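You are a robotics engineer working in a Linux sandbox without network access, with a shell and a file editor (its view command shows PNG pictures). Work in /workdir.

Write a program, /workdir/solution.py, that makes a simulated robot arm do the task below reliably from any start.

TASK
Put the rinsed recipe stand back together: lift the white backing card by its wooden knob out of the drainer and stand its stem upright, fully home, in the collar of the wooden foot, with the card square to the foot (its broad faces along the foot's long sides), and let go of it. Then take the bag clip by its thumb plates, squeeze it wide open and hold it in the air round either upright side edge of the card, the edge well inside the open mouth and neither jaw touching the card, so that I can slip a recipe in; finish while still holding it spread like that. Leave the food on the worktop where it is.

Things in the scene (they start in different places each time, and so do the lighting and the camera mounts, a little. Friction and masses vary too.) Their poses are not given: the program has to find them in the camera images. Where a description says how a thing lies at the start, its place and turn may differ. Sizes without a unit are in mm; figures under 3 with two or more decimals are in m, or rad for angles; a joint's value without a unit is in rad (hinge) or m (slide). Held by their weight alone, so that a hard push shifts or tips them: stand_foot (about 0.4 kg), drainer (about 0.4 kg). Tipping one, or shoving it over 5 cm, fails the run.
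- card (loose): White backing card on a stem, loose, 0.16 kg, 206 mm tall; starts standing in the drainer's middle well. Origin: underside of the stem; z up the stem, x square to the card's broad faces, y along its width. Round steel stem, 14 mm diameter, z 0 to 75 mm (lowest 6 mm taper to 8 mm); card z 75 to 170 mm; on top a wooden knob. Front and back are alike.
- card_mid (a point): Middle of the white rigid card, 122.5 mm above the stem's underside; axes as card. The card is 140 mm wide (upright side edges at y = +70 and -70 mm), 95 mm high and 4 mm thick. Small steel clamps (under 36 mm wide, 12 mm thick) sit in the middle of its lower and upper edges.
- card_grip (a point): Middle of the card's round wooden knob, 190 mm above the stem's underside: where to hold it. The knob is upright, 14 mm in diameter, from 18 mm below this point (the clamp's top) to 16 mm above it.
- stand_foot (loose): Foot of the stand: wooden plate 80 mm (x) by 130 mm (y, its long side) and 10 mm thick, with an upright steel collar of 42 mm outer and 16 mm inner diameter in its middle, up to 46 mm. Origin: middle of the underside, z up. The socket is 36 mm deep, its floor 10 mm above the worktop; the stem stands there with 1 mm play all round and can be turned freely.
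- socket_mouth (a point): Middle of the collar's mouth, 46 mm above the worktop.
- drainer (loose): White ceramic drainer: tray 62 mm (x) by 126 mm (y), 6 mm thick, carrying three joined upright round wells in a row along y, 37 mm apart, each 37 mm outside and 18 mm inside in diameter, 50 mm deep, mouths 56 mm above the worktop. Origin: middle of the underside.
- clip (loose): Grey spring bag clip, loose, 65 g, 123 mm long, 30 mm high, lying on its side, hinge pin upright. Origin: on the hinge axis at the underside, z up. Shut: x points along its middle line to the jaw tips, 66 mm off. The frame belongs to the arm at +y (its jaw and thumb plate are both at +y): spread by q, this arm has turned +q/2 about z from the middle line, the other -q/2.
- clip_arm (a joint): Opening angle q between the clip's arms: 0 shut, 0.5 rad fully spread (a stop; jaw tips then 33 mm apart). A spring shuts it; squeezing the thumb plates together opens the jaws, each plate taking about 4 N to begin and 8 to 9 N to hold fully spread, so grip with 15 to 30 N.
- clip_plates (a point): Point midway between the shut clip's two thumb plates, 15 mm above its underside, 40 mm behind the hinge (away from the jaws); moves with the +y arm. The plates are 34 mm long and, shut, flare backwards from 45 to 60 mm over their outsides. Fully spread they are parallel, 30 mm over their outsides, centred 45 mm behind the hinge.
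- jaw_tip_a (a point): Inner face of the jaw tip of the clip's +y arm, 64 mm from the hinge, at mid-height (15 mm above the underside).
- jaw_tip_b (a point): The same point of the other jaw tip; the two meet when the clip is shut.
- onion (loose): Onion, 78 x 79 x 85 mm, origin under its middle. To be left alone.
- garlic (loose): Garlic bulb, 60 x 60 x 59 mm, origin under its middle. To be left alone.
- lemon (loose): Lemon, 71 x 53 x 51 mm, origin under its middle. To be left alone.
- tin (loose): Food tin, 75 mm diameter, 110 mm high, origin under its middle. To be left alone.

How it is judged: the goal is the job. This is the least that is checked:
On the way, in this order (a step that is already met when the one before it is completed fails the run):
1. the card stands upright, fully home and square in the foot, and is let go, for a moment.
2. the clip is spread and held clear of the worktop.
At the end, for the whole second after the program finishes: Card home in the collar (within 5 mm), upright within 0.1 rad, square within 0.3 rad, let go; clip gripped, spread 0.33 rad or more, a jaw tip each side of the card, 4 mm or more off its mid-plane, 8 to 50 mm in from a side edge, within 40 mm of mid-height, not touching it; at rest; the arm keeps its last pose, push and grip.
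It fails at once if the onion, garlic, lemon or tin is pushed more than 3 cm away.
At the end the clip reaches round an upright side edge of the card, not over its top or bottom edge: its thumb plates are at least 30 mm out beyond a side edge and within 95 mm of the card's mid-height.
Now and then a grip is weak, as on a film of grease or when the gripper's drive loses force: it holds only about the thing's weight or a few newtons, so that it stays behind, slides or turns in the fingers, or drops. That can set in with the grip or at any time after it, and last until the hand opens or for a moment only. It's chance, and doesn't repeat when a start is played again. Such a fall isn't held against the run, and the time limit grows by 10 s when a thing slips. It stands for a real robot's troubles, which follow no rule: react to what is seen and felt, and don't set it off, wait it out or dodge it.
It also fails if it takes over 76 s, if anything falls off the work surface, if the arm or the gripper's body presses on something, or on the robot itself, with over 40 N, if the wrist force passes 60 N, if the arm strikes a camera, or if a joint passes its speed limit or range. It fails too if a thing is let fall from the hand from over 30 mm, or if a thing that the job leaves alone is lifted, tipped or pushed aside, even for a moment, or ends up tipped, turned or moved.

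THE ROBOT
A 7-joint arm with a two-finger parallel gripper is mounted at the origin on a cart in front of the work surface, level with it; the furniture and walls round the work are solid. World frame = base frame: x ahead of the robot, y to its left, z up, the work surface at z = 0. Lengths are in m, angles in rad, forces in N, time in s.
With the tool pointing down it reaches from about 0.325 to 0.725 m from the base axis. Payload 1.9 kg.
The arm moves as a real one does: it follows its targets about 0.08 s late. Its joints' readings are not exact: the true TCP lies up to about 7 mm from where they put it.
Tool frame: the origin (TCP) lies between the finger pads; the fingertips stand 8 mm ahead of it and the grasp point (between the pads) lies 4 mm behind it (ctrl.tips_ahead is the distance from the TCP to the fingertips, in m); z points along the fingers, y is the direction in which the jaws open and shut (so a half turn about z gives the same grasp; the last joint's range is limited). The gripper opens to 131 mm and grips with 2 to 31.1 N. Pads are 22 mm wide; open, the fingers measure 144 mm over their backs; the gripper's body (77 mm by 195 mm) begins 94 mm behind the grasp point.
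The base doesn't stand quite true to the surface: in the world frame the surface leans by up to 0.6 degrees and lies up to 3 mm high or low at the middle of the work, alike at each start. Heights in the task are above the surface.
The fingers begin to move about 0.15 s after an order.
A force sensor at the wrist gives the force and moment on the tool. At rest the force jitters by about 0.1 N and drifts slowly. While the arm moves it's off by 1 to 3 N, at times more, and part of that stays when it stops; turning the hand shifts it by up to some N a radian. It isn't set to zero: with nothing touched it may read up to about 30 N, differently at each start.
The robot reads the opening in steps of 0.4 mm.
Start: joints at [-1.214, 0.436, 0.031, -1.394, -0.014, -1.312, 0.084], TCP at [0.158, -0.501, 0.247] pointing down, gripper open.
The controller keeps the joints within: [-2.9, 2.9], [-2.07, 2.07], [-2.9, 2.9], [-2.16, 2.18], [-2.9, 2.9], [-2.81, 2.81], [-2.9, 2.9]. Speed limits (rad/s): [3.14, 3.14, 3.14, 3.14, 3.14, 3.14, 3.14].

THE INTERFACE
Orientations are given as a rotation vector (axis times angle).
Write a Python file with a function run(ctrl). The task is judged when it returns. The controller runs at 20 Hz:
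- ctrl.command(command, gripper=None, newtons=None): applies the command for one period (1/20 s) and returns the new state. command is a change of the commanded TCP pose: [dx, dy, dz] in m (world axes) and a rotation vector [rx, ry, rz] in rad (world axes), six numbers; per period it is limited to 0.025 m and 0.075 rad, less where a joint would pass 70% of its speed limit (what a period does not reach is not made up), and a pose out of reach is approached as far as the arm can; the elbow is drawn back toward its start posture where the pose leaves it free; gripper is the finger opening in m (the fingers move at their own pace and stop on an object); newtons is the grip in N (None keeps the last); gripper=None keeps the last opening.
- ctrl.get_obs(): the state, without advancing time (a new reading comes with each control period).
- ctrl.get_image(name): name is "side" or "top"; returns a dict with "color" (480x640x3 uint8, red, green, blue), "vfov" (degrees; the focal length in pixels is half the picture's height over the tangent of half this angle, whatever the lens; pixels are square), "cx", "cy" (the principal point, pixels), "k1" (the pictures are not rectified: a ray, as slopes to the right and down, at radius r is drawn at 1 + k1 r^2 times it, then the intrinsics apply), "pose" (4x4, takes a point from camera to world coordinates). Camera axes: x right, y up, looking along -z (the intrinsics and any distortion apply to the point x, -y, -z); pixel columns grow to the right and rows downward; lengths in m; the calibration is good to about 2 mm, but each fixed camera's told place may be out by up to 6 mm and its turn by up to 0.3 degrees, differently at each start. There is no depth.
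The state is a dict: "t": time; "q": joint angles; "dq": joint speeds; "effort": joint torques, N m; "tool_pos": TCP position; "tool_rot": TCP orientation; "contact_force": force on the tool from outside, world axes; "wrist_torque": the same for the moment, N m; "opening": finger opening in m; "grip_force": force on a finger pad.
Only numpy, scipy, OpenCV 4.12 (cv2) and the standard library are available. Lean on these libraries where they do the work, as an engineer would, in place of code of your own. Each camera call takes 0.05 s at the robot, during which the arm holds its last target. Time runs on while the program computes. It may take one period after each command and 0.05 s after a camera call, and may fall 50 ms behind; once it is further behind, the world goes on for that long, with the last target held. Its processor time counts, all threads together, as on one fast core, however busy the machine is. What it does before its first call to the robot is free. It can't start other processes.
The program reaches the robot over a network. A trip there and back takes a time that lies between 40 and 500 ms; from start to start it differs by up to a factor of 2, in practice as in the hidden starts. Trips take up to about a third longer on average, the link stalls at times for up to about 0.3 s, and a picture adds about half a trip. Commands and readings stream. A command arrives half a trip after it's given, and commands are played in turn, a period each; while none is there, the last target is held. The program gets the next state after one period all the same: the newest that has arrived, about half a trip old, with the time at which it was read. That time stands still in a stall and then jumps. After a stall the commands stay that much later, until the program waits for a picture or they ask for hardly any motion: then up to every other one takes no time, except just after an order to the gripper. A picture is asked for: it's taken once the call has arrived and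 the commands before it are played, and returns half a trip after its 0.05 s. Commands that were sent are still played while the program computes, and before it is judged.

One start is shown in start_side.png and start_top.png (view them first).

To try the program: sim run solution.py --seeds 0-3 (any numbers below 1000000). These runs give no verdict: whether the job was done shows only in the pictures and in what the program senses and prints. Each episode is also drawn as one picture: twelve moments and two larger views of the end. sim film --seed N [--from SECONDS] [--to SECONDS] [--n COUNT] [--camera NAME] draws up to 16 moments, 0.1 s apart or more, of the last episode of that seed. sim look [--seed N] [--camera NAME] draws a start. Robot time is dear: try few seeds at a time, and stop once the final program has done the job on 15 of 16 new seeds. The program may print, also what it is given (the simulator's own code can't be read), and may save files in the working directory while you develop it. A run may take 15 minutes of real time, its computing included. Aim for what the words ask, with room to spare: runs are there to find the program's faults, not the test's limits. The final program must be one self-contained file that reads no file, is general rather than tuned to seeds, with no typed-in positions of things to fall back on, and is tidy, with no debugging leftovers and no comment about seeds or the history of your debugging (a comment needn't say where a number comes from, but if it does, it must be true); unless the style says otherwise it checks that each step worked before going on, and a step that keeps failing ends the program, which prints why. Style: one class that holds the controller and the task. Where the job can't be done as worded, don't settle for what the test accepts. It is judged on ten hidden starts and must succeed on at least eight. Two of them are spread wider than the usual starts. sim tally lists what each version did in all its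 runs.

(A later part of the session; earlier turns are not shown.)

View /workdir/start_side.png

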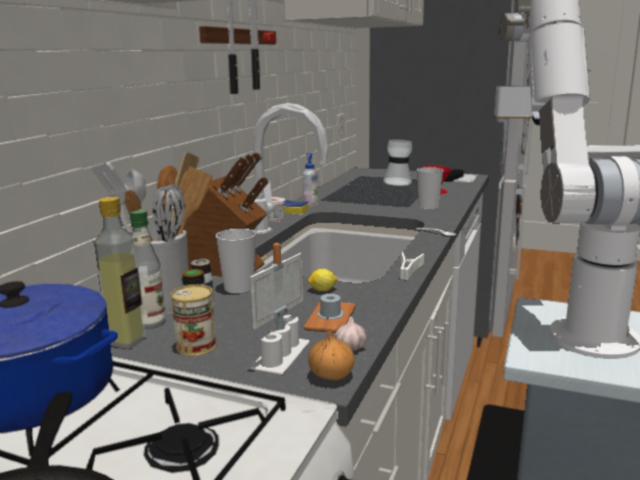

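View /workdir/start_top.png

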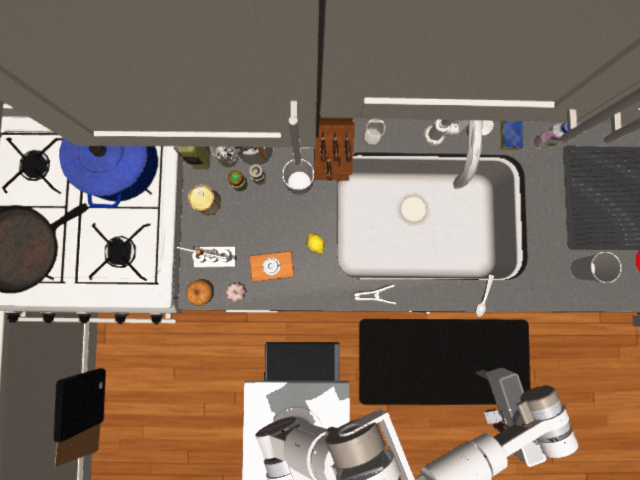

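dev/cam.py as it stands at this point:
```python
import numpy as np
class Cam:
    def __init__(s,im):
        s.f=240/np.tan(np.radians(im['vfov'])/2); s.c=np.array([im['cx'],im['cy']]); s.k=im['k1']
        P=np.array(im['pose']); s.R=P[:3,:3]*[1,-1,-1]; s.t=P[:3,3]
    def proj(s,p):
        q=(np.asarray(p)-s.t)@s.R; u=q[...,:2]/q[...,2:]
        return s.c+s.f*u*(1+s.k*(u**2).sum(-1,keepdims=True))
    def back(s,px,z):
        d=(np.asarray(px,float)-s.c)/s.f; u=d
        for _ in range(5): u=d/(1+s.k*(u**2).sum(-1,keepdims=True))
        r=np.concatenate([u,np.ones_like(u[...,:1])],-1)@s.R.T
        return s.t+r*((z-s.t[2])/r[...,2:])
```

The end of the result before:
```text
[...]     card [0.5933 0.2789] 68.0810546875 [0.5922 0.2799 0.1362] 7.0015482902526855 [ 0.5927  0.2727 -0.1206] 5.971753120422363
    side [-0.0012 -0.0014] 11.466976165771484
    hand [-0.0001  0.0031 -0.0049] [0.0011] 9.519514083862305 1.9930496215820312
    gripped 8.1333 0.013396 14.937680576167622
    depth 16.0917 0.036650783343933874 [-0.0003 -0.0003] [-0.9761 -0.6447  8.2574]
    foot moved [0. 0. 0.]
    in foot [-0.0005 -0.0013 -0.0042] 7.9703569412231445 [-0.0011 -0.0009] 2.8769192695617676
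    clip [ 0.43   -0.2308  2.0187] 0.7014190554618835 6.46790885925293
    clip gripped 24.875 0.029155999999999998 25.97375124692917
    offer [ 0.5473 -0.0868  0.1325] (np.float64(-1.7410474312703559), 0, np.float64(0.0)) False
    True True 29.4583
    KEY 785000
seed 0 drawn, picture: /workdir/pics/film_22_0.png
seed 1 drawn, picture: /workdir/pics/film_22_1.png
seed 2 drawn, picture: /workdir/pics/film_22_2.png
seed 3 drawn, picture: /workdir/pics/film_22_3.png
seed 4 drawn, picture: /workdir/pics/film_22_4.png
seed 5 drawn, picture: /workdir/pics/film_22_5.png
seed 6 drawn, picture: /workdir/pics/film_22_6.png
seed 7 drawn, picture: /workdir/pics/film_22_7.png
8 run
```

```bash
cd /workdir; for s in 2 0 3; do echo == $s; python3 dev/lg.py $s 7.3 13.6 2 | cut -c1-170; done
```

```bash
cd /workdir; cat > dev/v6.py <<'E'
import sys,pickle,cv2; sys.path.insert(0,'dev')
from cam import *
seeds=sys.argv[1].split(','); idx=int(sys.argv[2]); rows=[]
for j in range(0,len(seeds),8):
  for name in ('top','side'):
    T=[]
    for s in seeds[j:j+8]:
        log,pics=pickle.load(open(f'data/r{s}.pkl','rb'))
        _,sh,o=[p for p in pics if p[0]==name][idx]
        from scipy.spatial.transform import Rotation as R
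        u0=np.round(Cam(sh).proj(o['tool_pos']-R.from_rotvec(o['tool_rot']).apply([.08,0,0]))).astype(int); w=40
        im=cv2.resize(sh['color'][u0[1]-w:u0[1]+w,u0[0]-w:u0[0]+w,::-1],None,fx=5.5,fy=5.5,interpolation=cv2.INTER_CUBIC)
        cv2.putText(im,s,(5,20),0,.7,(0,255,255),2); T.append(im)
    while len(T)%4: T.append(T[0]*0)
    rows+= [np.hstack(T[i:i+4]) for i in range(0,len(T),4)]
cv2.imwrite(sys.argv[3],np.vstack(rows))
E
python3 dev/v6.py 0,1,2,3,4,5,6,7 -1 z1.png; python3 dev/v6.py 0,1,2,3,4,5,6,7 -2 z2.png
```

View /workdir/z1.png

View /workdir/z2.png

```text
== 2
7.35 cmd [584.58  78.86 193.58] err [-1.25 -0.37  0.61] F [-0.57  0.64 -0.45] M [-0.01  0.01  0.00] 59.9 0.0 None dq 0.040
7.45 cmd [584.58  78.86 193.58] err [-1.10 -0.38  0.23] F [-0.10  0.42 -0.25] M [-0.01  0.01  0.00] 59.9 0.0 None dq 0.024
7.55 cmd [584.58  78.86 193.58] err [-1.30 -0.44  0.22] F [-0.22  0.31 -0.00] M [-0.01  0.01  0.01] 59.9 0.0 0.0 dq 0.020
7.65 cmd [584.58  78.86 193.58] err [-1.51 -0.44 -0.01] F [-0.50  0.10 -0.20] M [-0.01  0.00  0.01] 59.9 0.0 None dq 0.020
7.75 cmd [584.58  78.86 193.58] err [-1.34 -0.42  0.08] F [-0.41  0.25 -0.49] M [-0.00  0.01  0.02] 59.9 0.0 None dq 0.024
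7.85 cmd [584.58  78.86 193.58] err [-1.23 -0.40  0.12] F [-0.35  0.37 -0.31] M [-0.01  0.01 -0.01] 52.8 0.0 None dq 0.018
7.95 cmd [584.58  78.86 193.58] err [-1.16 -0.38  0.14] F [-0.36  0.27 -0.12] M [-0.01  0.01  0.01] 33.1 0.0 None dq 0.020
8.06 cmd [584.58  78.86 193.58] err [-0.98 -0.45  0.25] F [0.11 0.31 0.32] M [-0.01 -0.04 -0.00] 13.4 15.0 None dq 0.027
8.15 cmd [584.58  78.86 193.58] err [-0.92 -0.45  0.25] F [0.27 0.35 0.16] M [-0.02 -0.06  0.00] 13.4 14.9 None dq 0.018
8.25 cmd [584.58  78.86 193.58] err [-0.77 -0.45  0.25] F [ 0.24  0.46 -0.24] M [-0.06 -0.14 -0.01] 13.8 9.7 None dq 0.018
8.35 cmd [584.63  79.04 195.08] err [-0.90 -0.62 -1.27] F [0.12 0.36 0.32] M [-0.05 -0.10 -0.00] 13.8 6.4 None dq 0.015
8.45 cmd [584.68  79.21 196.58] err [-0.99 -0.74 -2.75] F [ 0.35  0.10 -0.43] M [-0.05 -0.12 -0.00] 13.8 6.3 None dq 0.017
8.56 cmd [584.68  79.21 198.90] err [-1.20 -0.66 -4.06] F [ 0.17 -0.19 -1.18] M [-0.05 -0.15 -0.00] 13.8 6.3 None dq 0.061
8.65 cmd [584.68  79.21 205.59] err [-0.97 -0.21 -9.23] F [ 0.46 -0.28 -0.56] M [-0.04 -0.13  0.02] 13.8 6.3 None dq 0.034
8.75 cmd [584.68  79.21 215.83] err [ -1.48  -0.34 -18.16] F [ 0.77 -0.23 -1.89] M [-0.05 -0.17  0.01] 13.8 6.3 None dq 0.114
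8.84 cmd [584.68  79.21 228.39] err [ -1.51  -0.57 -24.71] F [-0.25 -0.21 -0.24] M [-0.05 -0.12 -0.00] 13.8 6.3 None dq 0.204
8.95 cmd [584.68  79.21 241.76] err [ -1.66  -0.65 -27.40] F [-0.52  0.03 -3.18] M [-0.05 -0.16  0.00] 13.4 15.0 None dq 0.285
9.06 cmd [584.68  79.21 254.33] err [ -1.50   0.11 -25.81] F [ 0.33 -0.33 -1.58] M [-0.03 -0.10  0.00] 13.4 15.0 None dq 0.336
9.15 cmd [584.68  79.21 264.57] err [ -1.52   0.21 -23.67] F [ 0.85 -0.95 -2.67] M [-0.05 -0.07  0.01] 13.4 15.0 None dq 0.338
9.26 cmd [584.68  79.21 271.26] err [ -1.59   0.30 -16.62] F [ 0.22  0.32 -2.59] M [-0.01  0.03 -0.00] 13.4 15.0 None dq 0.316
9.35 cmd [584.68  79.21 273.58] err [-1.45  0.46 -9.43] F [ 0.57  0.66 -1.10] M [-0.00 -0.01  0.00] 13.4 15.0 None dq 0.218
9.45 cmd [584.91  82.35 273.58] err [-1.49 -3.11 -2.48] F [-0.11  0.02 -1.61] M [0.01 0.01 0.01] 13.4 15.0 None dq 0.129
9.55 cmd [585.58  91.51 273.58] err [ -2.09 -12.46   0.06] F [-0.41 -0.06 -1.91] M [-0.01 -0.01  0.02] 13.4 15.0 None dq 0.026
9.62 cmd [586.65 106.04 273.58] err [ -3.23 -26.76   0.22] F [-0.58 -0.50 -2.39] M [-0.04  0.03  0.01] 13.4 15.0 None dq 0.064
9.75 cmd [588.03 124.84 273.58] err [ -3.51 -36.09   0.90] F [ 0.16 -1.26 -1.97] M [-0.08  0.01  0.01] 13.4 15.0 None dq 0.182
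9.84 cmd [589.62 146.52 273.58] err [ -5.08 -45.49  -0.14] F [-0.23  1.44 -2.74] M [0.23 0.01 0.01] 13.4 15.0 None dq 0.135
9.95 cmd [591.30 169.47 273.58] err [ -4.76 -61.14   0.81] F [ 0.12 -2.63 -1.93] M [-0.37 -0.05  0.01] 13.4 15.0 None dq 0.263
10.05 cmd [592.96 192.00 273.58] err [ -5.40 -60.18   0.28] F [ 0.10  0.31 -0.91] M [0.07 0.01 0.00] 13.4 15.0 None dq 0.337
10.16 cmd [594.46 212.43 273.58] err [ -5.64 -54.48  -0.17] F [-0.44  0.59 -1.73] M [0.01 0.04 0.01] 13.4 15.0 None dq 0.332
10.25 cmd [595.69 229.25 273.58] err [ -5.07 -51.41  -0.21] F [-0.10 -1.69 -1.78] M [-0.03 -0.01  0.00] 13.4 15.0 None dq 0.373
10.35 cmd [596.57 241.21 273.58] err [ -4.76 -40.09  -0.59] F [-0.27  0.07 -2.42] M [0.06 0.01 0.01] 13.4 15.0 None dq 0.385
10.45 cmd [597.02 247.42 273.58] err [ -3.99 -26.77  -0.95] F [-0.48  0.53 -2.10] M [ 0.05 -0.01 -0.00] 13.4 15.0 None dq 0.364
10.55 cmd [597.08 248.20 273.58] err [ -3.08 -12.06  -1.29] F [ 0.20  0.81 -2.47] M [0.06 0.00 0.01] 13.4 15.0 None dq 0.289
10.66 cmd [597.08 248.20 273.58] err [-2.45 -1.51 -1.46] F [ 0.55  1.36 -2.61] M [0.10 0.01 0.00] 13.4 15.0 None dq 0.162
10.75 cmd [597.08 248.20 273.58] err [-1.76  0.79 -0.94] F [ 0.20  0.51 -2.53] M [0.06 0.00 0.01] 13.4 15.0 None dq 0.041
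10.84 cmd [597.08 248.20 273.58] err [-1.23 -0.17 -0.12] F [-0.42 -0.73 -2.08] M [-0.02  0.00  0.02] 13.4 15.0 None dq 0.020
10.95 cmd [597.08 248.20 273.58] err [-1.11 -0.55 -0.18] F [-0.19 -0.25 -2.29] M [0.01 0.01 0.01] 13.4 15.0 None dq 0.008
11.06 cmd [597.08 248.20 273.58] err [-0.89 -1.01  0.13] F [-0.19 -0.25 -2.15] M [-0.01 -0.01  0.00] 13.4 15.0 None dq 0.015
11.16 cmd [597.08 248.20 273.58] err [-0.92 -0.97  0.19] F [-0.11  0.11 -2.04] M [-0.00  0.01  0.01] 13.4 15.0 None dq 0.011
11.24 cmd [597.08 248.20 272.08] err [-1.07 -0.62  1.80] F [-0.29 -0.06 -1.82] M [0.01 0.01 0.02] 13.4 15.0 None dq 0.010
11.35 cmd [597.08 248.20 269.08] err [-1.07 -0.56  4.95] F [-0.06 -0.04 -1.77] M [-0.01  0.01  0.00] 13.4 15.0 None dq 0.011
11.45 cmd [597.08 248.20 266.08] err [-1.11 -0.51  8.01] F [-0.38 -0.27 -1.95] M [0.01 0.02 0.00] 13.4 15.0 None dq 0.017
11.54 cmd [597.08 248.20 264.58] err [-0.62 -0.36  8.04] F [-0.01 -0.27 -1.62] M [ 0.01 -0.03  0.01] 13.4 15.0 None dq 0.088
11.66 cmd [597.08 248.20 261.58] err [-1.17 -0.38  6.48] F [-0.21  0.13 -2.07] M [-0.00  0.02  0.00] 13.4 15.0 None dq 0.090
11.74 cmd [597.08 248.20 258.58] err [-1.17 -0.38  6.92] F [ 0.00  0.49 -1.80] M [ 0.01 -0.02  0.00] 13.4 15.0 None dq 0.057
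11.85 cmd [597.08 248.20 255.58] err [-1.04 -0.39  8.21] F [ 0.30 -0.15 -1.35] M [-0.00  0.03 -0.00] 13.4 15.0 None dq 0.082
11.94 cmd [597.08 248.20 254.08] err [-0.97 -0.38  7.21] F [ 0.18 -0.20 -1.45] M [ 0.01 -0.00 -0.00] 13.4 15.0 None dq 0.081
12.06 cmd [597.08 248.20 251.08] err [-1.20 -0.37  6.26] F [-0.17 -0.05 -2.44] M [0.00 0.01 0.02] 13.4 15.0 None dq 0.089
12.15 cmd [597.08 248.20 248.08] err [-1.29 -0.40  7.28] F [-0.12  0.68 -2.13] M [-0.00  0.02 -0.01] 13.4 15.0 None dq 0.046
12.25 cmd [597.08 248.22 245.08] err [-0.89 -0.38  8.51] F [ 0.37  0.07 -1.95] M [ 0.00 -0.02 -0.00] 13.4 15.0 None dq 0.079
12.35 cmd [597.08 248.22 243.58] err [-1.17 -0.39  6.61] F [ 0.21  0.02 -1.77] M [0.01 0.02 0.01] 13.4 15.0 None dq 0.079
12.44 cmd [597.08 248.22 240.58] err [-1.18 -0.38  6.76] F [ 0.27 -0.03 -2.04] M [0.00 0.02 0.01] 13.4 15.0 None dq 0.084
12.56 cmd [597.08 248.22 237.58] err [-1.29 -0.40  7.17] F [-0.32  0.07 -1.98] M [0.01 0.04 0.01] 13.4 15.0 None dq 0.053
12.65 cmd [597.08 248.22 237.58] err [-0.88 -0.36  5.49] F [-0.27 -0.22 -1.40] M [ 0.01 -0.01  0.01] 13.4 15.0 None dq 0.081
12.76 cmd [597.08 248.22 237.58] err [-0.86 -0.55  1.97] F [ 0.09 -0.19 -1.63] M [-0.02 -0.10  0.01] 13.4 15.0 None dq 0.077
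12.85 cmd [597.08 248.22 236.58] err [-1.08 -0.60  0.89] F [-0.30  0.18 -1.68] M [-0.02 -0.14  0.01] 13.4 15.0 None dq 0.012
12.94 cmd [597.08 248.22 235.58] err [-0.99 -0.53  2.13] F [-0.16 -0.33 -1.54] M [-0.04 -0.12  0.01] 13.4 15.0 None dq 0.011
13.04 cmd [597.08 248.22 234.58] err [-0.91 -0.41  2.67] F [ 0.16  0.07 -1.95] M [-0.03 -0.10  0.01] 13.4 15.0 None dq 0.026
13.15 cmd [597.08 248.22 233.58] err [-1.01 -0.40  2.46] F [ 0.31 -0.13 -1.68] M [-0.02 -0.13  0.01] 13.4 15.0 None dq 0.029
13.25 cmd [597.08 248.22 232.58] err [-1.03 -0.42  2.43] F [-0.21  0.35 -1.35] M [-0.03 -0.12  0.00] 13.4 15.0 None dq 0.026
13.35 cmd [597.08 248.22 231.58] err [-1.05 -0.41  2.38] F [ 0.11 -0.15 -2.33] M [-0.04 -0.13  0.01] 13.4 15.0 None dq 0.027
13.45 cmd [597.08 248.22 230.58] err [-1.06 -0.41  2.37] F [-0.37 -0.30 -1.88] M [-0.03 -0.14  0.00] 13.4 15.0 None dq 0.026
13.55 cmd [597.08 248.22 229.58] err [-1.07 -0.40  2.36] F [-0.12  0.03 -2.04] M [-0.02 -0.15  0.01] 13.4 15.0 None dq 0.026
== 0
7.31 cmd [570.57  51.51 194.00] err [-1.21 -0.38  0.13] F [0.00 0.00 0.00] M [0.00 0.00 0.00] 59.9 0.0 None dq 0.053
7.41 cmd [570.57  51.51 194.00] err [-1.57 -0.41 -0.01] F [-0.61 -0.17  0.26] M [-0.00  0.02  0.00] 59.9 0.0 None dq 0.048
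7.51 cmd [570.57  51.51 194.00] err [-1.39 -0.41  0.11] F [-0.36  0.23  0.03] M [ 0.01 -0.00  0.00] 59.9 0.0 None dq 0.047
7.60 cmd [570.57  51.51 194.00] err [-1.27 -0.40  0.16] F [-0.19  0.01  0.23] M [ 0.01 -0.00  0.00] 59.9 0.0 None dq 0.043
7.71 cmd [570.57  51.51 194.00] err [-1.20 -0.37  0.14] F [-0.23  0.14  0.21] M [0.01 0.01 0.01] 55.2 0.0 None dq 0.044
7.80 cmd [570.57  51.51 194.00] err [-1.15 -0.37  0.15] F [0.12 0.36 0.13] M [-0.00  0.00  0.02] 38.6 0.0 None dq 0.042
7.91 cmd [570.57  51.51 194.00] err [-0.96 -0.28  0.22] F [-0.05  0.39  0.40] M [ 0.00 -0.01  0.00] 15.4 0.0 None dq 0.042
8.01 cmd [570.57  51.51 194.00] err [-0.92 -0.28  0.25] F [-0.18  0.03  0.35] M [ 0.03 -0.04  0.01] 13.4 14.9 None dq 0.038
8.11 cmd [570.57  51.51 194.00] err [-0.93 -0.30  0.24] F [0.06 0.10 0.19] M [ 0.02 -0.03 -0.00] 13.4 14.9 None dq 0.033
8.21 cmd [570.48  51.69 194.44] err [-0.83 -0.48 -0.20] F [-0.17  0.20  0.58] M [ 0.04 -0.03  0.01] 13.4 14.9 None dq 0.037
8.31 cmd [570.04  52.52 196.56] err [-0.38 -1.34 -2.32] F [-0.28  0.07  0.51] M [ 0.04 -0.03  0.00] 13.4 14.9 None dq 0.038
8.41 cmd [569.95  52.70 197.59] err [-0.76 -1.32 -3.30] F [-0.21 -0.21 -0.91] M [ 0.04 -0.13  0.01] 13.4 15.0 None dq 0.062
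8.51 cmd [569.95  52.70 202.16] err [-1.41  0.28 -6.81] F [ 0.08  0.92 -1.93] M [ 0.04 -0.17  0.00] 13.4 15.0 None dq 0.051
8.61 cmd [569.95  52.70 210.76] err [ -1.43   0.13 -13.02] F [-0.13 -0.44 -2.56] M [ 0.06 -0.17  0.01] 13.4 15.0 None dq 0.089
8.71 cmd [569.95  52.70 222.34] err [ -1.47  -0.50 -18.86] F [ 0.09 -0.64 -1.57] M [ 0.06 -0.18 -0.00] 13.4 15.0 None dq 0.198
8.80 cmd [569.95  52.70 235.50] err [ -1.40  -0.43 -22.87] F [ 0.29  0.34 -2.33] M [ 0.05 -0.11  0.02] 13.4 14.9 None dq 0.270
8.90 cmd [569.95  52.70 248.67] err [ -1.33  -0.84 -23.68] F [-0.43 -0.72 -2.21] M [ 0.06 -0.06  0.01] 13.4 14.9 None dq 0.321
9.01 cmd [569.95  52.70 260.25] err [ -1.33  -0.98 -20.66] F [-0.54 -0.09 -1.00] M [0.04 0.01 0.00] 13.4 14.9 None dq 0.344
9.11 cmd [569.95  52.70 268.85] err [ -1.45  -0.96 -16.30] F [-1.18 -0.41 -1.57] M [ 0.01  0.04 -0.00] 13.4 14.9 None dq 0.306
9.21 cmd [569.95  52.70 273.42] err [-1.29 -0.68 -9.83] F [-1.35 -0.85 -1.92] M [0.03 0.04 0.01] 13.4 14.9 None dq 0.240
9.31 cmd [569.81  53.36 274.00] err [-1.01 -1.06 -3.03] F [-0.64 -0.58 -1.52] M [0.01 0.03 0.02] 13.4 14.9 None dq 0.144
9.41 cmd [568.69  58.58 274.00] err [ 0.18 -6.43  0.07] F [-0.84 -0.07 -1.20] M [0.00 0.03 0.01] 13.4 14.9 None dq 0.035
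9.45 cmd [566.51  68.75 274.00] err [  2.29 -16.47   0.17] F [-0.53 -0.27 -1.62] M [-0.01  0.01  0.01] 13.4 14.9 None dq 0.092
9.61 cmd [563.39  83.31 274.00] err [  3.83 -23.81   0.35] F [ 0.60 -1.07 -0.42] M [-0.07  0.01  0.01] 13.4 14.9 None dq 0.372
9.71 cmd [559.49 101.48 274.00] err [  5.67 -32.57   0.12] F [-0.82 -0.86 -2.17] M [-0.07  0.02  0.01] 13.4 14.9 None dq 0.688
9.81 cmd [555.03 122.28 274.00] err [  7.00 -38.76   0.22] F [-0.56 -0.92 -1.51] M [-0.01 -0.00  0.03] 13.4 14.9 None dq 0.922
9.90 cmd [550.24 144.59 274.00] err [  8.17 -43.58   0.25] F [-1.30  0.52 -2.09] M [0.02 0.02 0.02] 13.4 14.9 None dq 1.081
10.00 cmd [545.39 167.20 274.00] err [  8.05 -45.58   0.52] F [-0.69  0.83 -2.36] M [0.01 0.06 0.02] 13.4 14.9 None dq 1.204
10.11 cmd [540.74 188.90 274.00] err [  7.83 -42.61   0.75] F [-0.06 -0.65 -1.92] M [0.07 0.01 0.02] 13.4 14.9 None dq 1.256
10.21 cmd [536.53 208.52 274.00] err [  7.03 -39.43   0.68] F [-1.53  0.68 -1.82] M [0.08 0.02 0.03] 13.4 14.9 None dq 1.234
10.31 cmd [532.99 224.99 274.00] err [  5.84 -34.09   0.61] F [-0.61 -1.01 -1.55] M [0.10 0.02 0.03] 13.4 14.9 None dq 1.142
10.41 cmd [530.32 237.44 274.00] err [  4.22 -26.89   0.50] F [-1.49  0.59 -1.07] M [0.13 0.01 0.03] 13.4 14.9 None dq 0.990
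10.50 cmd [528.66 245.19 274.00] err [  2.54 -19.48   0.37] F [-0.16 -0.34 -0.56] M [0.14 0.02 0.04] 13.4 14.9 None dq 0.810
10.61 cmd [528.10 247.82 274.00] err [ 0.11 -8.63  0.22] F [ 0.01 -0.68 -1.59] M [ 0.16 -0.01  0.03] 13.4 14.9 None dq 0.542
10.71 cmd [528.10 247.82 274.00] err [-1.54 -1.18  0.12] F [-0.34 -0.26 -0.88] M [0.16 0.00 0.02] 13.4 14.9 None dq 0.268
10.80 cmd [528.10 247.82 274.00] err [-1.97  0.87  0.10] F [-0.74  0.06 -1.54] M [0.18 0.01 0.02] 13.4 14.9 None dq 0.068
10.91 cmd [528.10 247.82 274.00] err [-1.14 -0.93  0.37] F [ 0.33 -0.51 -1.55] M [ 0.07 -0.01  0.03] 13.4 14.9 None dq 0.015
11.01 cmd [528.10 247.82 274.00] err [-1.23 -0.35  0.13] F [-0.13 -0.06 -1.95] M [ 0.12 -0.00  0.03] 13.4 14.9 None dq 0.028
11.11 cmd [528.10 247.82 274.00] err [-1.03 -0.26  0.17] F [-0.50 -0.32 -1.91] M [ 0.12 -0.01  0.03] 13.4 14.9 None dq 0.015
11.21 cmd [528.10 247.82 274.00] err [-0.91 -0.42 -0.01] F [-0.40 -0.08 -2.07] M [0.12 0.00 0.02] 13.4 14.9 None dq 0.016
11.31 cmd [528.10 247.82 274.00] err [-1.11 -0.37 -0.14] F [-0.73 -0.30 -2.10] M [0.11 0.01 0.02] 13.4 14.9 None dq 0.015
11.40 cmd [528.10 247.82 272.50] err [-1.14 -0.43  1.53] F [-0.74 -0.38 -1.59] M [0.12 0.02 0.03] 13.4 14.9 None dq 0.016
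11.51 cmd [528.10 247.82 269.50] err [-1.17 -0.46  4.62] F [-0.58 -0.24 -2.06] M [0.12 0.02 0.03] 13.4 14.9 None dq 0.015
11.61 cmd [528.10 247.82 266.50] err [-0.89 -0.36  6.25] F [-0.66 -0.30 -1.21] M [ 0.13 -0.00  0.04] 13.4 14.9 None dq 0.076
11.71 cmd [528.10 247.82 263.50] err [-1.32 -0.44  6.26] F [-0.16 -0.36 -1.39] M [0.12 0.00 0.04] 13.4 14.9 None dq 0.078
11.81 cmd [528.10 247.82 260.50] err [-1.07 -0.38  6.72] F [-0.21 -0.27 -1.39] M [ 0.13 -0.01  0.02] 13.4 14.9 None dq 0.081
11.91 cmd [528.10 247.82 257.50] err [-1.19 -0.42  6.28] F [ 0.30 -0.30 -1.11] M [ 0.12 -0.02  0.03] 13.4 14.9 None dq 0.080
12.00 cmd [528.11 247.82 254.50] err [-1.17 -0.37  6.34] F [-0.08 -0.58 -1.81] M [ 0.11 -0.01  0.02] 13.4 14.9 None dq 0.080
12.11 cmd [528.11 247.82 251.50] err [-1.14 -0.40  5.99] F [ 0.00 -0.25 -1.20] M [ 0.13 -0.01  0.02] 13.4 14.9 None dq 0.079
12.21 cmd [528.11 247.82 248.50] err [-1.13 -0.39  5.92] F [-0.43 -0.42 -1.19] M [0.12 0.00 0.03] 13.4 14.9 None dq 0.078
12.31 cmd [528.11 247.83 245.50] err [-1.12 -0.39  5.90] F [-0.38  0.03 -1.33] M [0.12 0.01 0.03] 13.4 14.9 None dq 0.078
12.41 cmd [528.11 247.83 242.50] err [-1.12 -0.37  5.88] F [-0.87  0.12 -1.87] M [ 0.12 -0.00  0.03] 13.4 14.9 None dq 0.077
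12.51 cmd [528.11 247.83 239.50] err [-1.13 -0.34  5.87] F [ 0.05  0.56 -1.64] M [ 0.11 -0.02  0.02] 13.4 14.9 None dq 0.080
12.60 cmd [528.11 247.84 238.00] err [-1.15 -0.30  4.62] F [ 0.28  0.28 -1.15] M [ 0.12 -0.01  0.03] 13.4 14.9 None dq 0.079
12.70 cmd [528.12 247.84 237.50] err [-1.17 -0.24  2.11] F [-0.18 -0.40 -1.51] M [ 0.13 -0.01  0.03] 13.4 14.9 None dq 0.076
12.81 cmd [528.12 247.84 236.50] err [-1.44 -0.44  1.24] F [ 0.18  0.62 -1.75] M [0.13 0.01 0.04] 13.4 14.9 None dq 0.007
12.91 cmd [528.13 247.86 235.50] err [-0.76 -0.59  2.38] F [-0.05 -0.43 -1.26] M [ 0.11 -0.03  0.02] 13.4 14.9 None dq 0.027
13.01 cmd [528.13 247.86 234.50] err [-1.17 -0.45  2.09] F [ 0.17 -0.63 -1.33] M [0.10 0.00 0.03] 13.4 14.9 None dq 0.024
13.11 cmd [528.13 247.86 233.50] err [-1.07 -0.37  2.19] F [ 0.05  0.11 -1.47] M [ 0.12 -0.02  0.03] 13.4 14.9 None dq 0.026
13.21 cmd [528.13 247.86 232.50] err [-1.07 -0.44  2.21] F [-0.22 -0.37 -0.14] M [0.10 0.02 0.03] 13.4 14.9 None dq 0.018
13.30 cmd [528.13 247.86 231.50] err [-0.78 -0.35  3.08] F [-0.49 -0.64  0.60] M [0.11 0.09 0.03] 13.4 14.9 None dq 0.025
13.41 cmd [528.13 247.86 231.50] err [-0.44 -0.25  2.78] F [-1.01 -0.24  3.79] M [0.14 0.16 0.02] 13.4 15.0 None dq 0.024
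13.51 cmd [528.11 247.87 231.65] err [-0.18 -0.18  2.39] F [-1.16  0.21  6.25] M [0.15 0.21 0.02] 13.4 15.0 None dq 0.009
== 3
7.32 cmd [562.53 196.18 193.25] err [-1.17 -0.38  0.14] F [-0.18  0.01 -0.07] M [ 0.01 -0.00 -0.01] 40.2 0.0 None dq 0.026
7.45 cmd [562.53 196.18 193.25] err [-1.01 -0.47  0.22] F [-0.43  0.21  0.62] M [-0.04 -0.13 -0.01] 13.8 15.1 None dq 0.047
7.55 cmd [562.53 196.18 193.25] err [-0.64 -0.65  0.26] F [ 0.70 -0.04 -0.68] M [-0.03 -0.20 -0.02] 13.4 14.9 None dq 0.022
7.64 cmd [562.53 196.18 193.25] err [-0.67 -0.52  0.26] F [ 0.51 -0.25 -0.40] M [-0.06 -0.21 -0.00] 13.4 14.9 None dq 0.021
7.75 cmd [562.49 196.04 193.69] err [-0.65 -0.37 -0.18] F [ 0.90 -0.10 -0.20] M [-0.07 -0.22 -0.00] 13.4 14.9 None dq 0.024
7.85 cmd [562.30 195.38 195.81] err [-0.54  0.32 -2.30] F [ 0.99 -0.15 -0.18] M [-0.07 -0.25 -0.01] 13.8 14.9 None dq 0.022
7.95 cmd [562.26 195.24 196.84] err [-0.66  0.49 -3.31] F [ 0.87 -0.06 -0.44] M [-0.08 -0.30  0.01] 13.8 14.9 None dq 0.029
8.04 cmd [562.26 195.24 201.41] err [-1.21  0.27 -7.68] F [ 1.22 -0.10 -2.30] M [-0.11 -0.43 -0.01] 13.8 14.9 None dq 0.042
8.15 cmd [562.26 195.24 210.01] err [ -1.73  -0.02 -14.31] F [ 0.87 -0.23 -2.43] M [-0.07 -0.30 -0.00] 13.8 14.9 None dq 0.038
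8.25 cmd [562.26 195.24 221.59] err [ -1.84  -0.34 -22.62] F [ 0.73  0.38 -3.03] M [-0.05 -0.32  0.00] 13.8 14.9 None dq 0.144
8.35 cmd [562.26 195.24 234.75] err [ -1.73  -0.51 -27.50] F [ 1.22  0.05 -2.20] M [-0.03 -0.23  0.00] 13.8 14.9 None dq 0.237
8.44 cmd [562.26 195.24 247.92] err [ -1.60  -0.66 -30.13] F [ 0.59  0.11 -2.00] M [-0.04 -0.13 -0.01] 13.4 14.9 None dq 0.301
8.55 cmd [562.26 195.24 259.50] err [ -1.60  -0.22 -27.53] F [ 0.78 -0.03 -2.41] M [-0.00 -0.10 -0.00] 13.4 14.9 None dq 0.334
8.65 cmd [562.26 195.24 268.10] err [ -1.89  -0.05 -22.76] F [ 0.38  0.66 -1.31] M [0.00 0.02 0.01] 13.4 14.9 None dq 0.338
8.75 cmd [562.26 195.24 272.67] err [ -1.81   0.21 -15.15] F [-0.14  0.46 -2.22] M [0.02 0.00 0.01] 13.4 14.9 None dq 0.281
8.85 cmd [562.18 194.60 273.25] err [-1.36  0.68 -6.28] F [-0.12  0.19 -1.87] M [-0.00 -0.01 -0.01] 13.4 14.9 None dq 0.195
8.95 cmd [561.52 189.49 273.25] err [-0.54  5.60 -0.98] F [ 0.27  0.20 -1.47] M [ 0.01 -0.01 -0.00] 13.4 14.9 None dq 0.086
9.05 cmd [560.23 179.52 273.25] err [ 0.64 15.44  0.05] F [ 0.10  0.74 -2.55] M [ 0.03 -0.01 -0.00] 13.4 14.9 None dq 0.066
9.15 cmd [558.37 165.14 273.25] err [ 1.66 27.04 -0.23] F [ 0.20  0.60 -2.11] M [ 0.09  0.01 -0.01] 13.4 14.9 None dq 0.204
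9.25 cmd [556.03 147.04 273.25] err [ 3.16 35.39 -0.04] F [-0.13  0.74 -1.60] M [ 0.04 -0.02 -0.01] 13.4 14.9 None dq 0.348
9.34 cmd [553.32 126.05 273.25] err [ 4.44 43.76  0.26] F [-0.63  0.12 -1.62] M [ 0.03 -0.02  0.01] 13.4 14.9 None dq 0.473
9.45 cmd [550.36 103.16 273.25] err [ 5.02 48.32  0.47] F [-0.71 -0.20 -1.21] M [ 0.05 -0.01 -0.01] 13.4 14.9 None dq 0.600
9.54 cmd [547.29  79.44 273.25] err [ 5.77 53.21  0.71] F [ 0.44  0.04 -1.38] M [ 0.02 -0.01 -0.00] 13.4 14.9 None dq 0.686
9.64 cmd [544.26  56.00 273.25] err [ 5.82 54.10  1.00] F [-0.76  1.31 -2.42] M [ 0.04 -0.00 -0.01] 13.4 15.0 None dq 0.760
9.75 cmd [541.41  33.93 273.25] err [ 5.52 50.50  1.10] F [ 1.05  0.59 -1.39] M [ 0.02 -0.02 -0.00] 13.4 15.0 None dq 0.779
9.85 cmd [538.86  14.27 273.25] err [ 5.01 46.28  1.35] F [ 0.44 -0.78 -1.38] M [-0.03 -0.02 -0.00] 13.4 15.0 None dq 0.773
9.95 cmd [536.75  -2.07 273.25] err [ 4.14 39.97  1.41] F [ 0.43 -0.19 -1.61] M [-0.02 -0.02  0.01] 13.4 15.0 None dq 0.724
10.05 cmd [535.17 -14.31 273.25] err [ 3.04 31.68  1.48] F [ 0.24  0.62 -2.80] M [-0.04 -0.01 -0.00] 13.4 15.0 None dq 0.637
10.14 cmd [534.19 -21.90 273.25] err [ 1.89 23.16  1.49] F [-0.90  0.41 -2.08] M [-0.05  0.00  0.01] 13.4 15.0 None dq 0.533
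10.25 cmd [533.85 -24.47 273.25] err [ 0.26 10.96  1.49] F [ 0.16 -0.79 -2.22] M [-0.04 -0.01  0.01] 13.4 15.0 None dq 0.378
10.35 cmd [533.85 -24.47 273.25] err [-0.92  2.08  1.45] F [-0.41 -0.43 -2.27] M [-0.06 -0.01  0.00] 13.4 15.0 None dq 0.217
10.45 cmd [533.85 -24.47 273.25] err [-1.27 -1.22  1.13] F [-0.56 -0.11 -2.11] M [-0.06 -0.01 -0.00] 13.4 15.0 None dq 0.059
10.55 cmd [533.85 -24.47 273.25] err [-1.15 -0.21  1.18] F [-0.02  0.79 -1.87] M [ 0.05 -0.04  0.01] 13.4 15.0 None dq 0.011
10.65 cmd [533.85 -24.47 273.25] err [-1.29 -0.54  0.95] F [-0.36  0.29 -2.57] M [-0.03 -0.01 -0.00] 13.4 15.0 None dq 0.016
10.75 cmd [533.85 -24.47 273.25] err [-1.40 -0.47  0.49] F [ 0.31  0.15 -2.45] M [ 0.00 -0.01  0.00] 13.4 15.0 None dq 0.013
10.85 cmd [533.85 -24.47 273.25] err [-1.48 -0.30  0.15] F [ 0.33  0.25 -2.11] M [ 0.01 -0.02  0.01] 13.4 15.0 None dq 0.011
10.95 cmd [533.85 -24.47 271.75] err [-1.42 -0.40  1.56] F [-0.05  0.46 -2.11] M [-0.01 -0.02  0.00] 13.4 15.0 None dq 0.009
11.05 cmd [533.85 -24.47 268.75] err [-1.29 -0.35  4.62] F [ 0.14  0.31 -1.74] M [ 0.01 -0.02  0.01] 13.4 15.0 None dq 0.009
11.08 cmd [533.85 -24.47 265.75] err [-1.25 -0.35  7.62] F [ 0.31  0.42 -2.07] M [ 0.00 -0.02 -0.00] 13.4 15.0 None dq 0.010
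11.25 cmd [533.85 -24.47 262.75] err [-0.68 -0.37  7.37] F [-0.52  0.69 -2.11] M [ 0.00 -0.01 -0.00] 13.4 15.0 None dq 0.078
11.35 cmd [533.85 -24.47 259.75] err [-1.01 -0.32  6.83] F [-0.03  0.63 -2.03] M [ 0.01 -0.01  0.00] 13.4 15.0 None dq 0.081
11.44 cmd [533.85 -24.47 256.75] err [-0.99 -0.38  7.18] F [-0.35  0.46 -2.27] M [ 0.00 -0.02 -0.00] 13.4 15.0 None dq 0.081
11.54 cmd [533.85 -24.47 253.75] err [-1.05 -0.37  7.14] F [-0.22  0.12 -1.72] M [-0.00 -0.02  0.00] 13.4 15.0 None dq 0.079
11.64 cmd [533.85 -24.47 250.75] err [-1.07 -0.37  7.13] F [ 0.20  0.04 -1.89] M [ 0.00 -0.01  0.01] 13.4 15.0 None dq 0.079
11.74 cmd [533.85 -24.47 247.75] err [-1.08 -0.38  7.13] F [ 0.16  0.72 -2.33] M [-0.00 -0.02 -0.01] 13.4 15.0 None dq 0.077
11.85 cmd [533.85 -24.47 244.75] err [-1.09 -0.37  6.88] F [ 0.26  0.28 -2.38] M [-0.01 -0.03 -0.01] 13.4 15.0 None dq 0.079
11.94 cmd [533.85 -24.47 241.75] err [-1.10 -0.37  7.12] F [ 0.29  0.82 -1.88] M [ 0.01 -0.02  0.00] 13.4 15.0 None dq 0.077
12.05 cmd [533.85 -24.47 238.75] err [-1.10 -0.38  6.87] F [-0.15 -0.12 -2.13] M [-0.01 -0.02 -0.00] 13.4 15.0 None dq 0.075
12.14 cmd [533.85 -24.47 237.25] err [-1.11 -0.38  5.62] F [ 0.33  0.37 -1.80] M [ 0.01 -0.00 -0.01] 13.4 15.0 None dq 0.082
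12.25 cmd [533.85 -24.47 237.25] err [-1.11 -0.38  2.37] F [ 0.18 -0.01 -1.55] M [-0.01 -0.01  0.00] 13.4 15.0 None dq 0.074
12.35 cmd [533.85 -24.47 236.25] err [-0.85 -0.51  1.59] F [ 0.64  0.21 -0.38] M [ 0.00 -0.02  0.00] 13.4 15.0 None dq 0.030
12.45 cmd [533.85 -24.47 235.25] err [-0.86 -0.51  2.58] F [-0.04 -0.07  0.29] M [ 0.00  0.03 -0.00] 13.4 15.0 None dq 0.010
12.55 cmd [533.85 -24.47 234.75] err [-0.68 -0.64  2.96] F [-0.46  0.11  2.16] M [0.02 0.10 0.00] 13.4 15.0 None dq 0.023
12.65 cmd [533.85 -24.47 234.75] err [-0.32 -0.90  2.79] F [-0.28  0.06  4.86] M [ 0.02  0.17 -0.00] 13.4 15.0 None dq 0.024
12.75 cmd [533.85 -24.47 235.05] err [-0.08 -1.06  2.35] F [-0.54 -0.37  6.94] M [ 0.02  0.21 -0.00] 13.4 15.0 None dq 0.008
12.84 cmd [533.85 -24.48 235.35] err [-0.09 -1.05  2.04] F [-0.60  0.38  6.96] M [0.02 0.22 0.00] 13.4 15.0 None dq 0.003
12.95 cmd [533.85 -24.48 235.65] err [-0.14 -1.03  1.75] F [-0.41  0.17  6.54] M [ 0.02  0.20 -0.00] 13.4 15.0 None dq 0.003
13.05 cmd [533.85 -24.48 235.95] err [-0.27 -1.02  1.47] F [-0.41  0.22  6.50] M [0.03 0.18 0.00] 13.4 15.0 None dq 0.005
13.15 cmd [533.85 -24.48 238.17] err [-0.37 -0.94 -0.71] F [-0.34  0.15  5.72] M [ 0.02  0.16 -0.01] 13.4 15.0 None dq 0.007
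13.24 cmd [533.85 -24.48 241.75] err [-0.57 -0.83 -4.22] F [-0.50  0.06  4.38] M [ 0.03  0.09 -0.01] 13.4 15.0 None dq 0.032
13.35 cmd [533.85 -23.91 242.37] err [-1.46 -0.89 -4.43] F [ 0.35 -0.06 -1.37] M [-0.00 -0.12  0.00] 13.4 15.0 None dq 0.072
13.45 cmd [533.85 -20.54 242.37] err [-2.29 -4.24 -2.63] F [-0.33  0.16 -1.92] M [ 0.00  0.03 -0.00] 13.4 15.0 None dq 0.051
13.55 cmd [533.85 -18.47 242.37] err [-1.48 -5.65 -0.95] F [-0.02 -0.15 -2.19] M [-0.06 -0.04  0.01] 13.4 15.0 None dq 0.055
```

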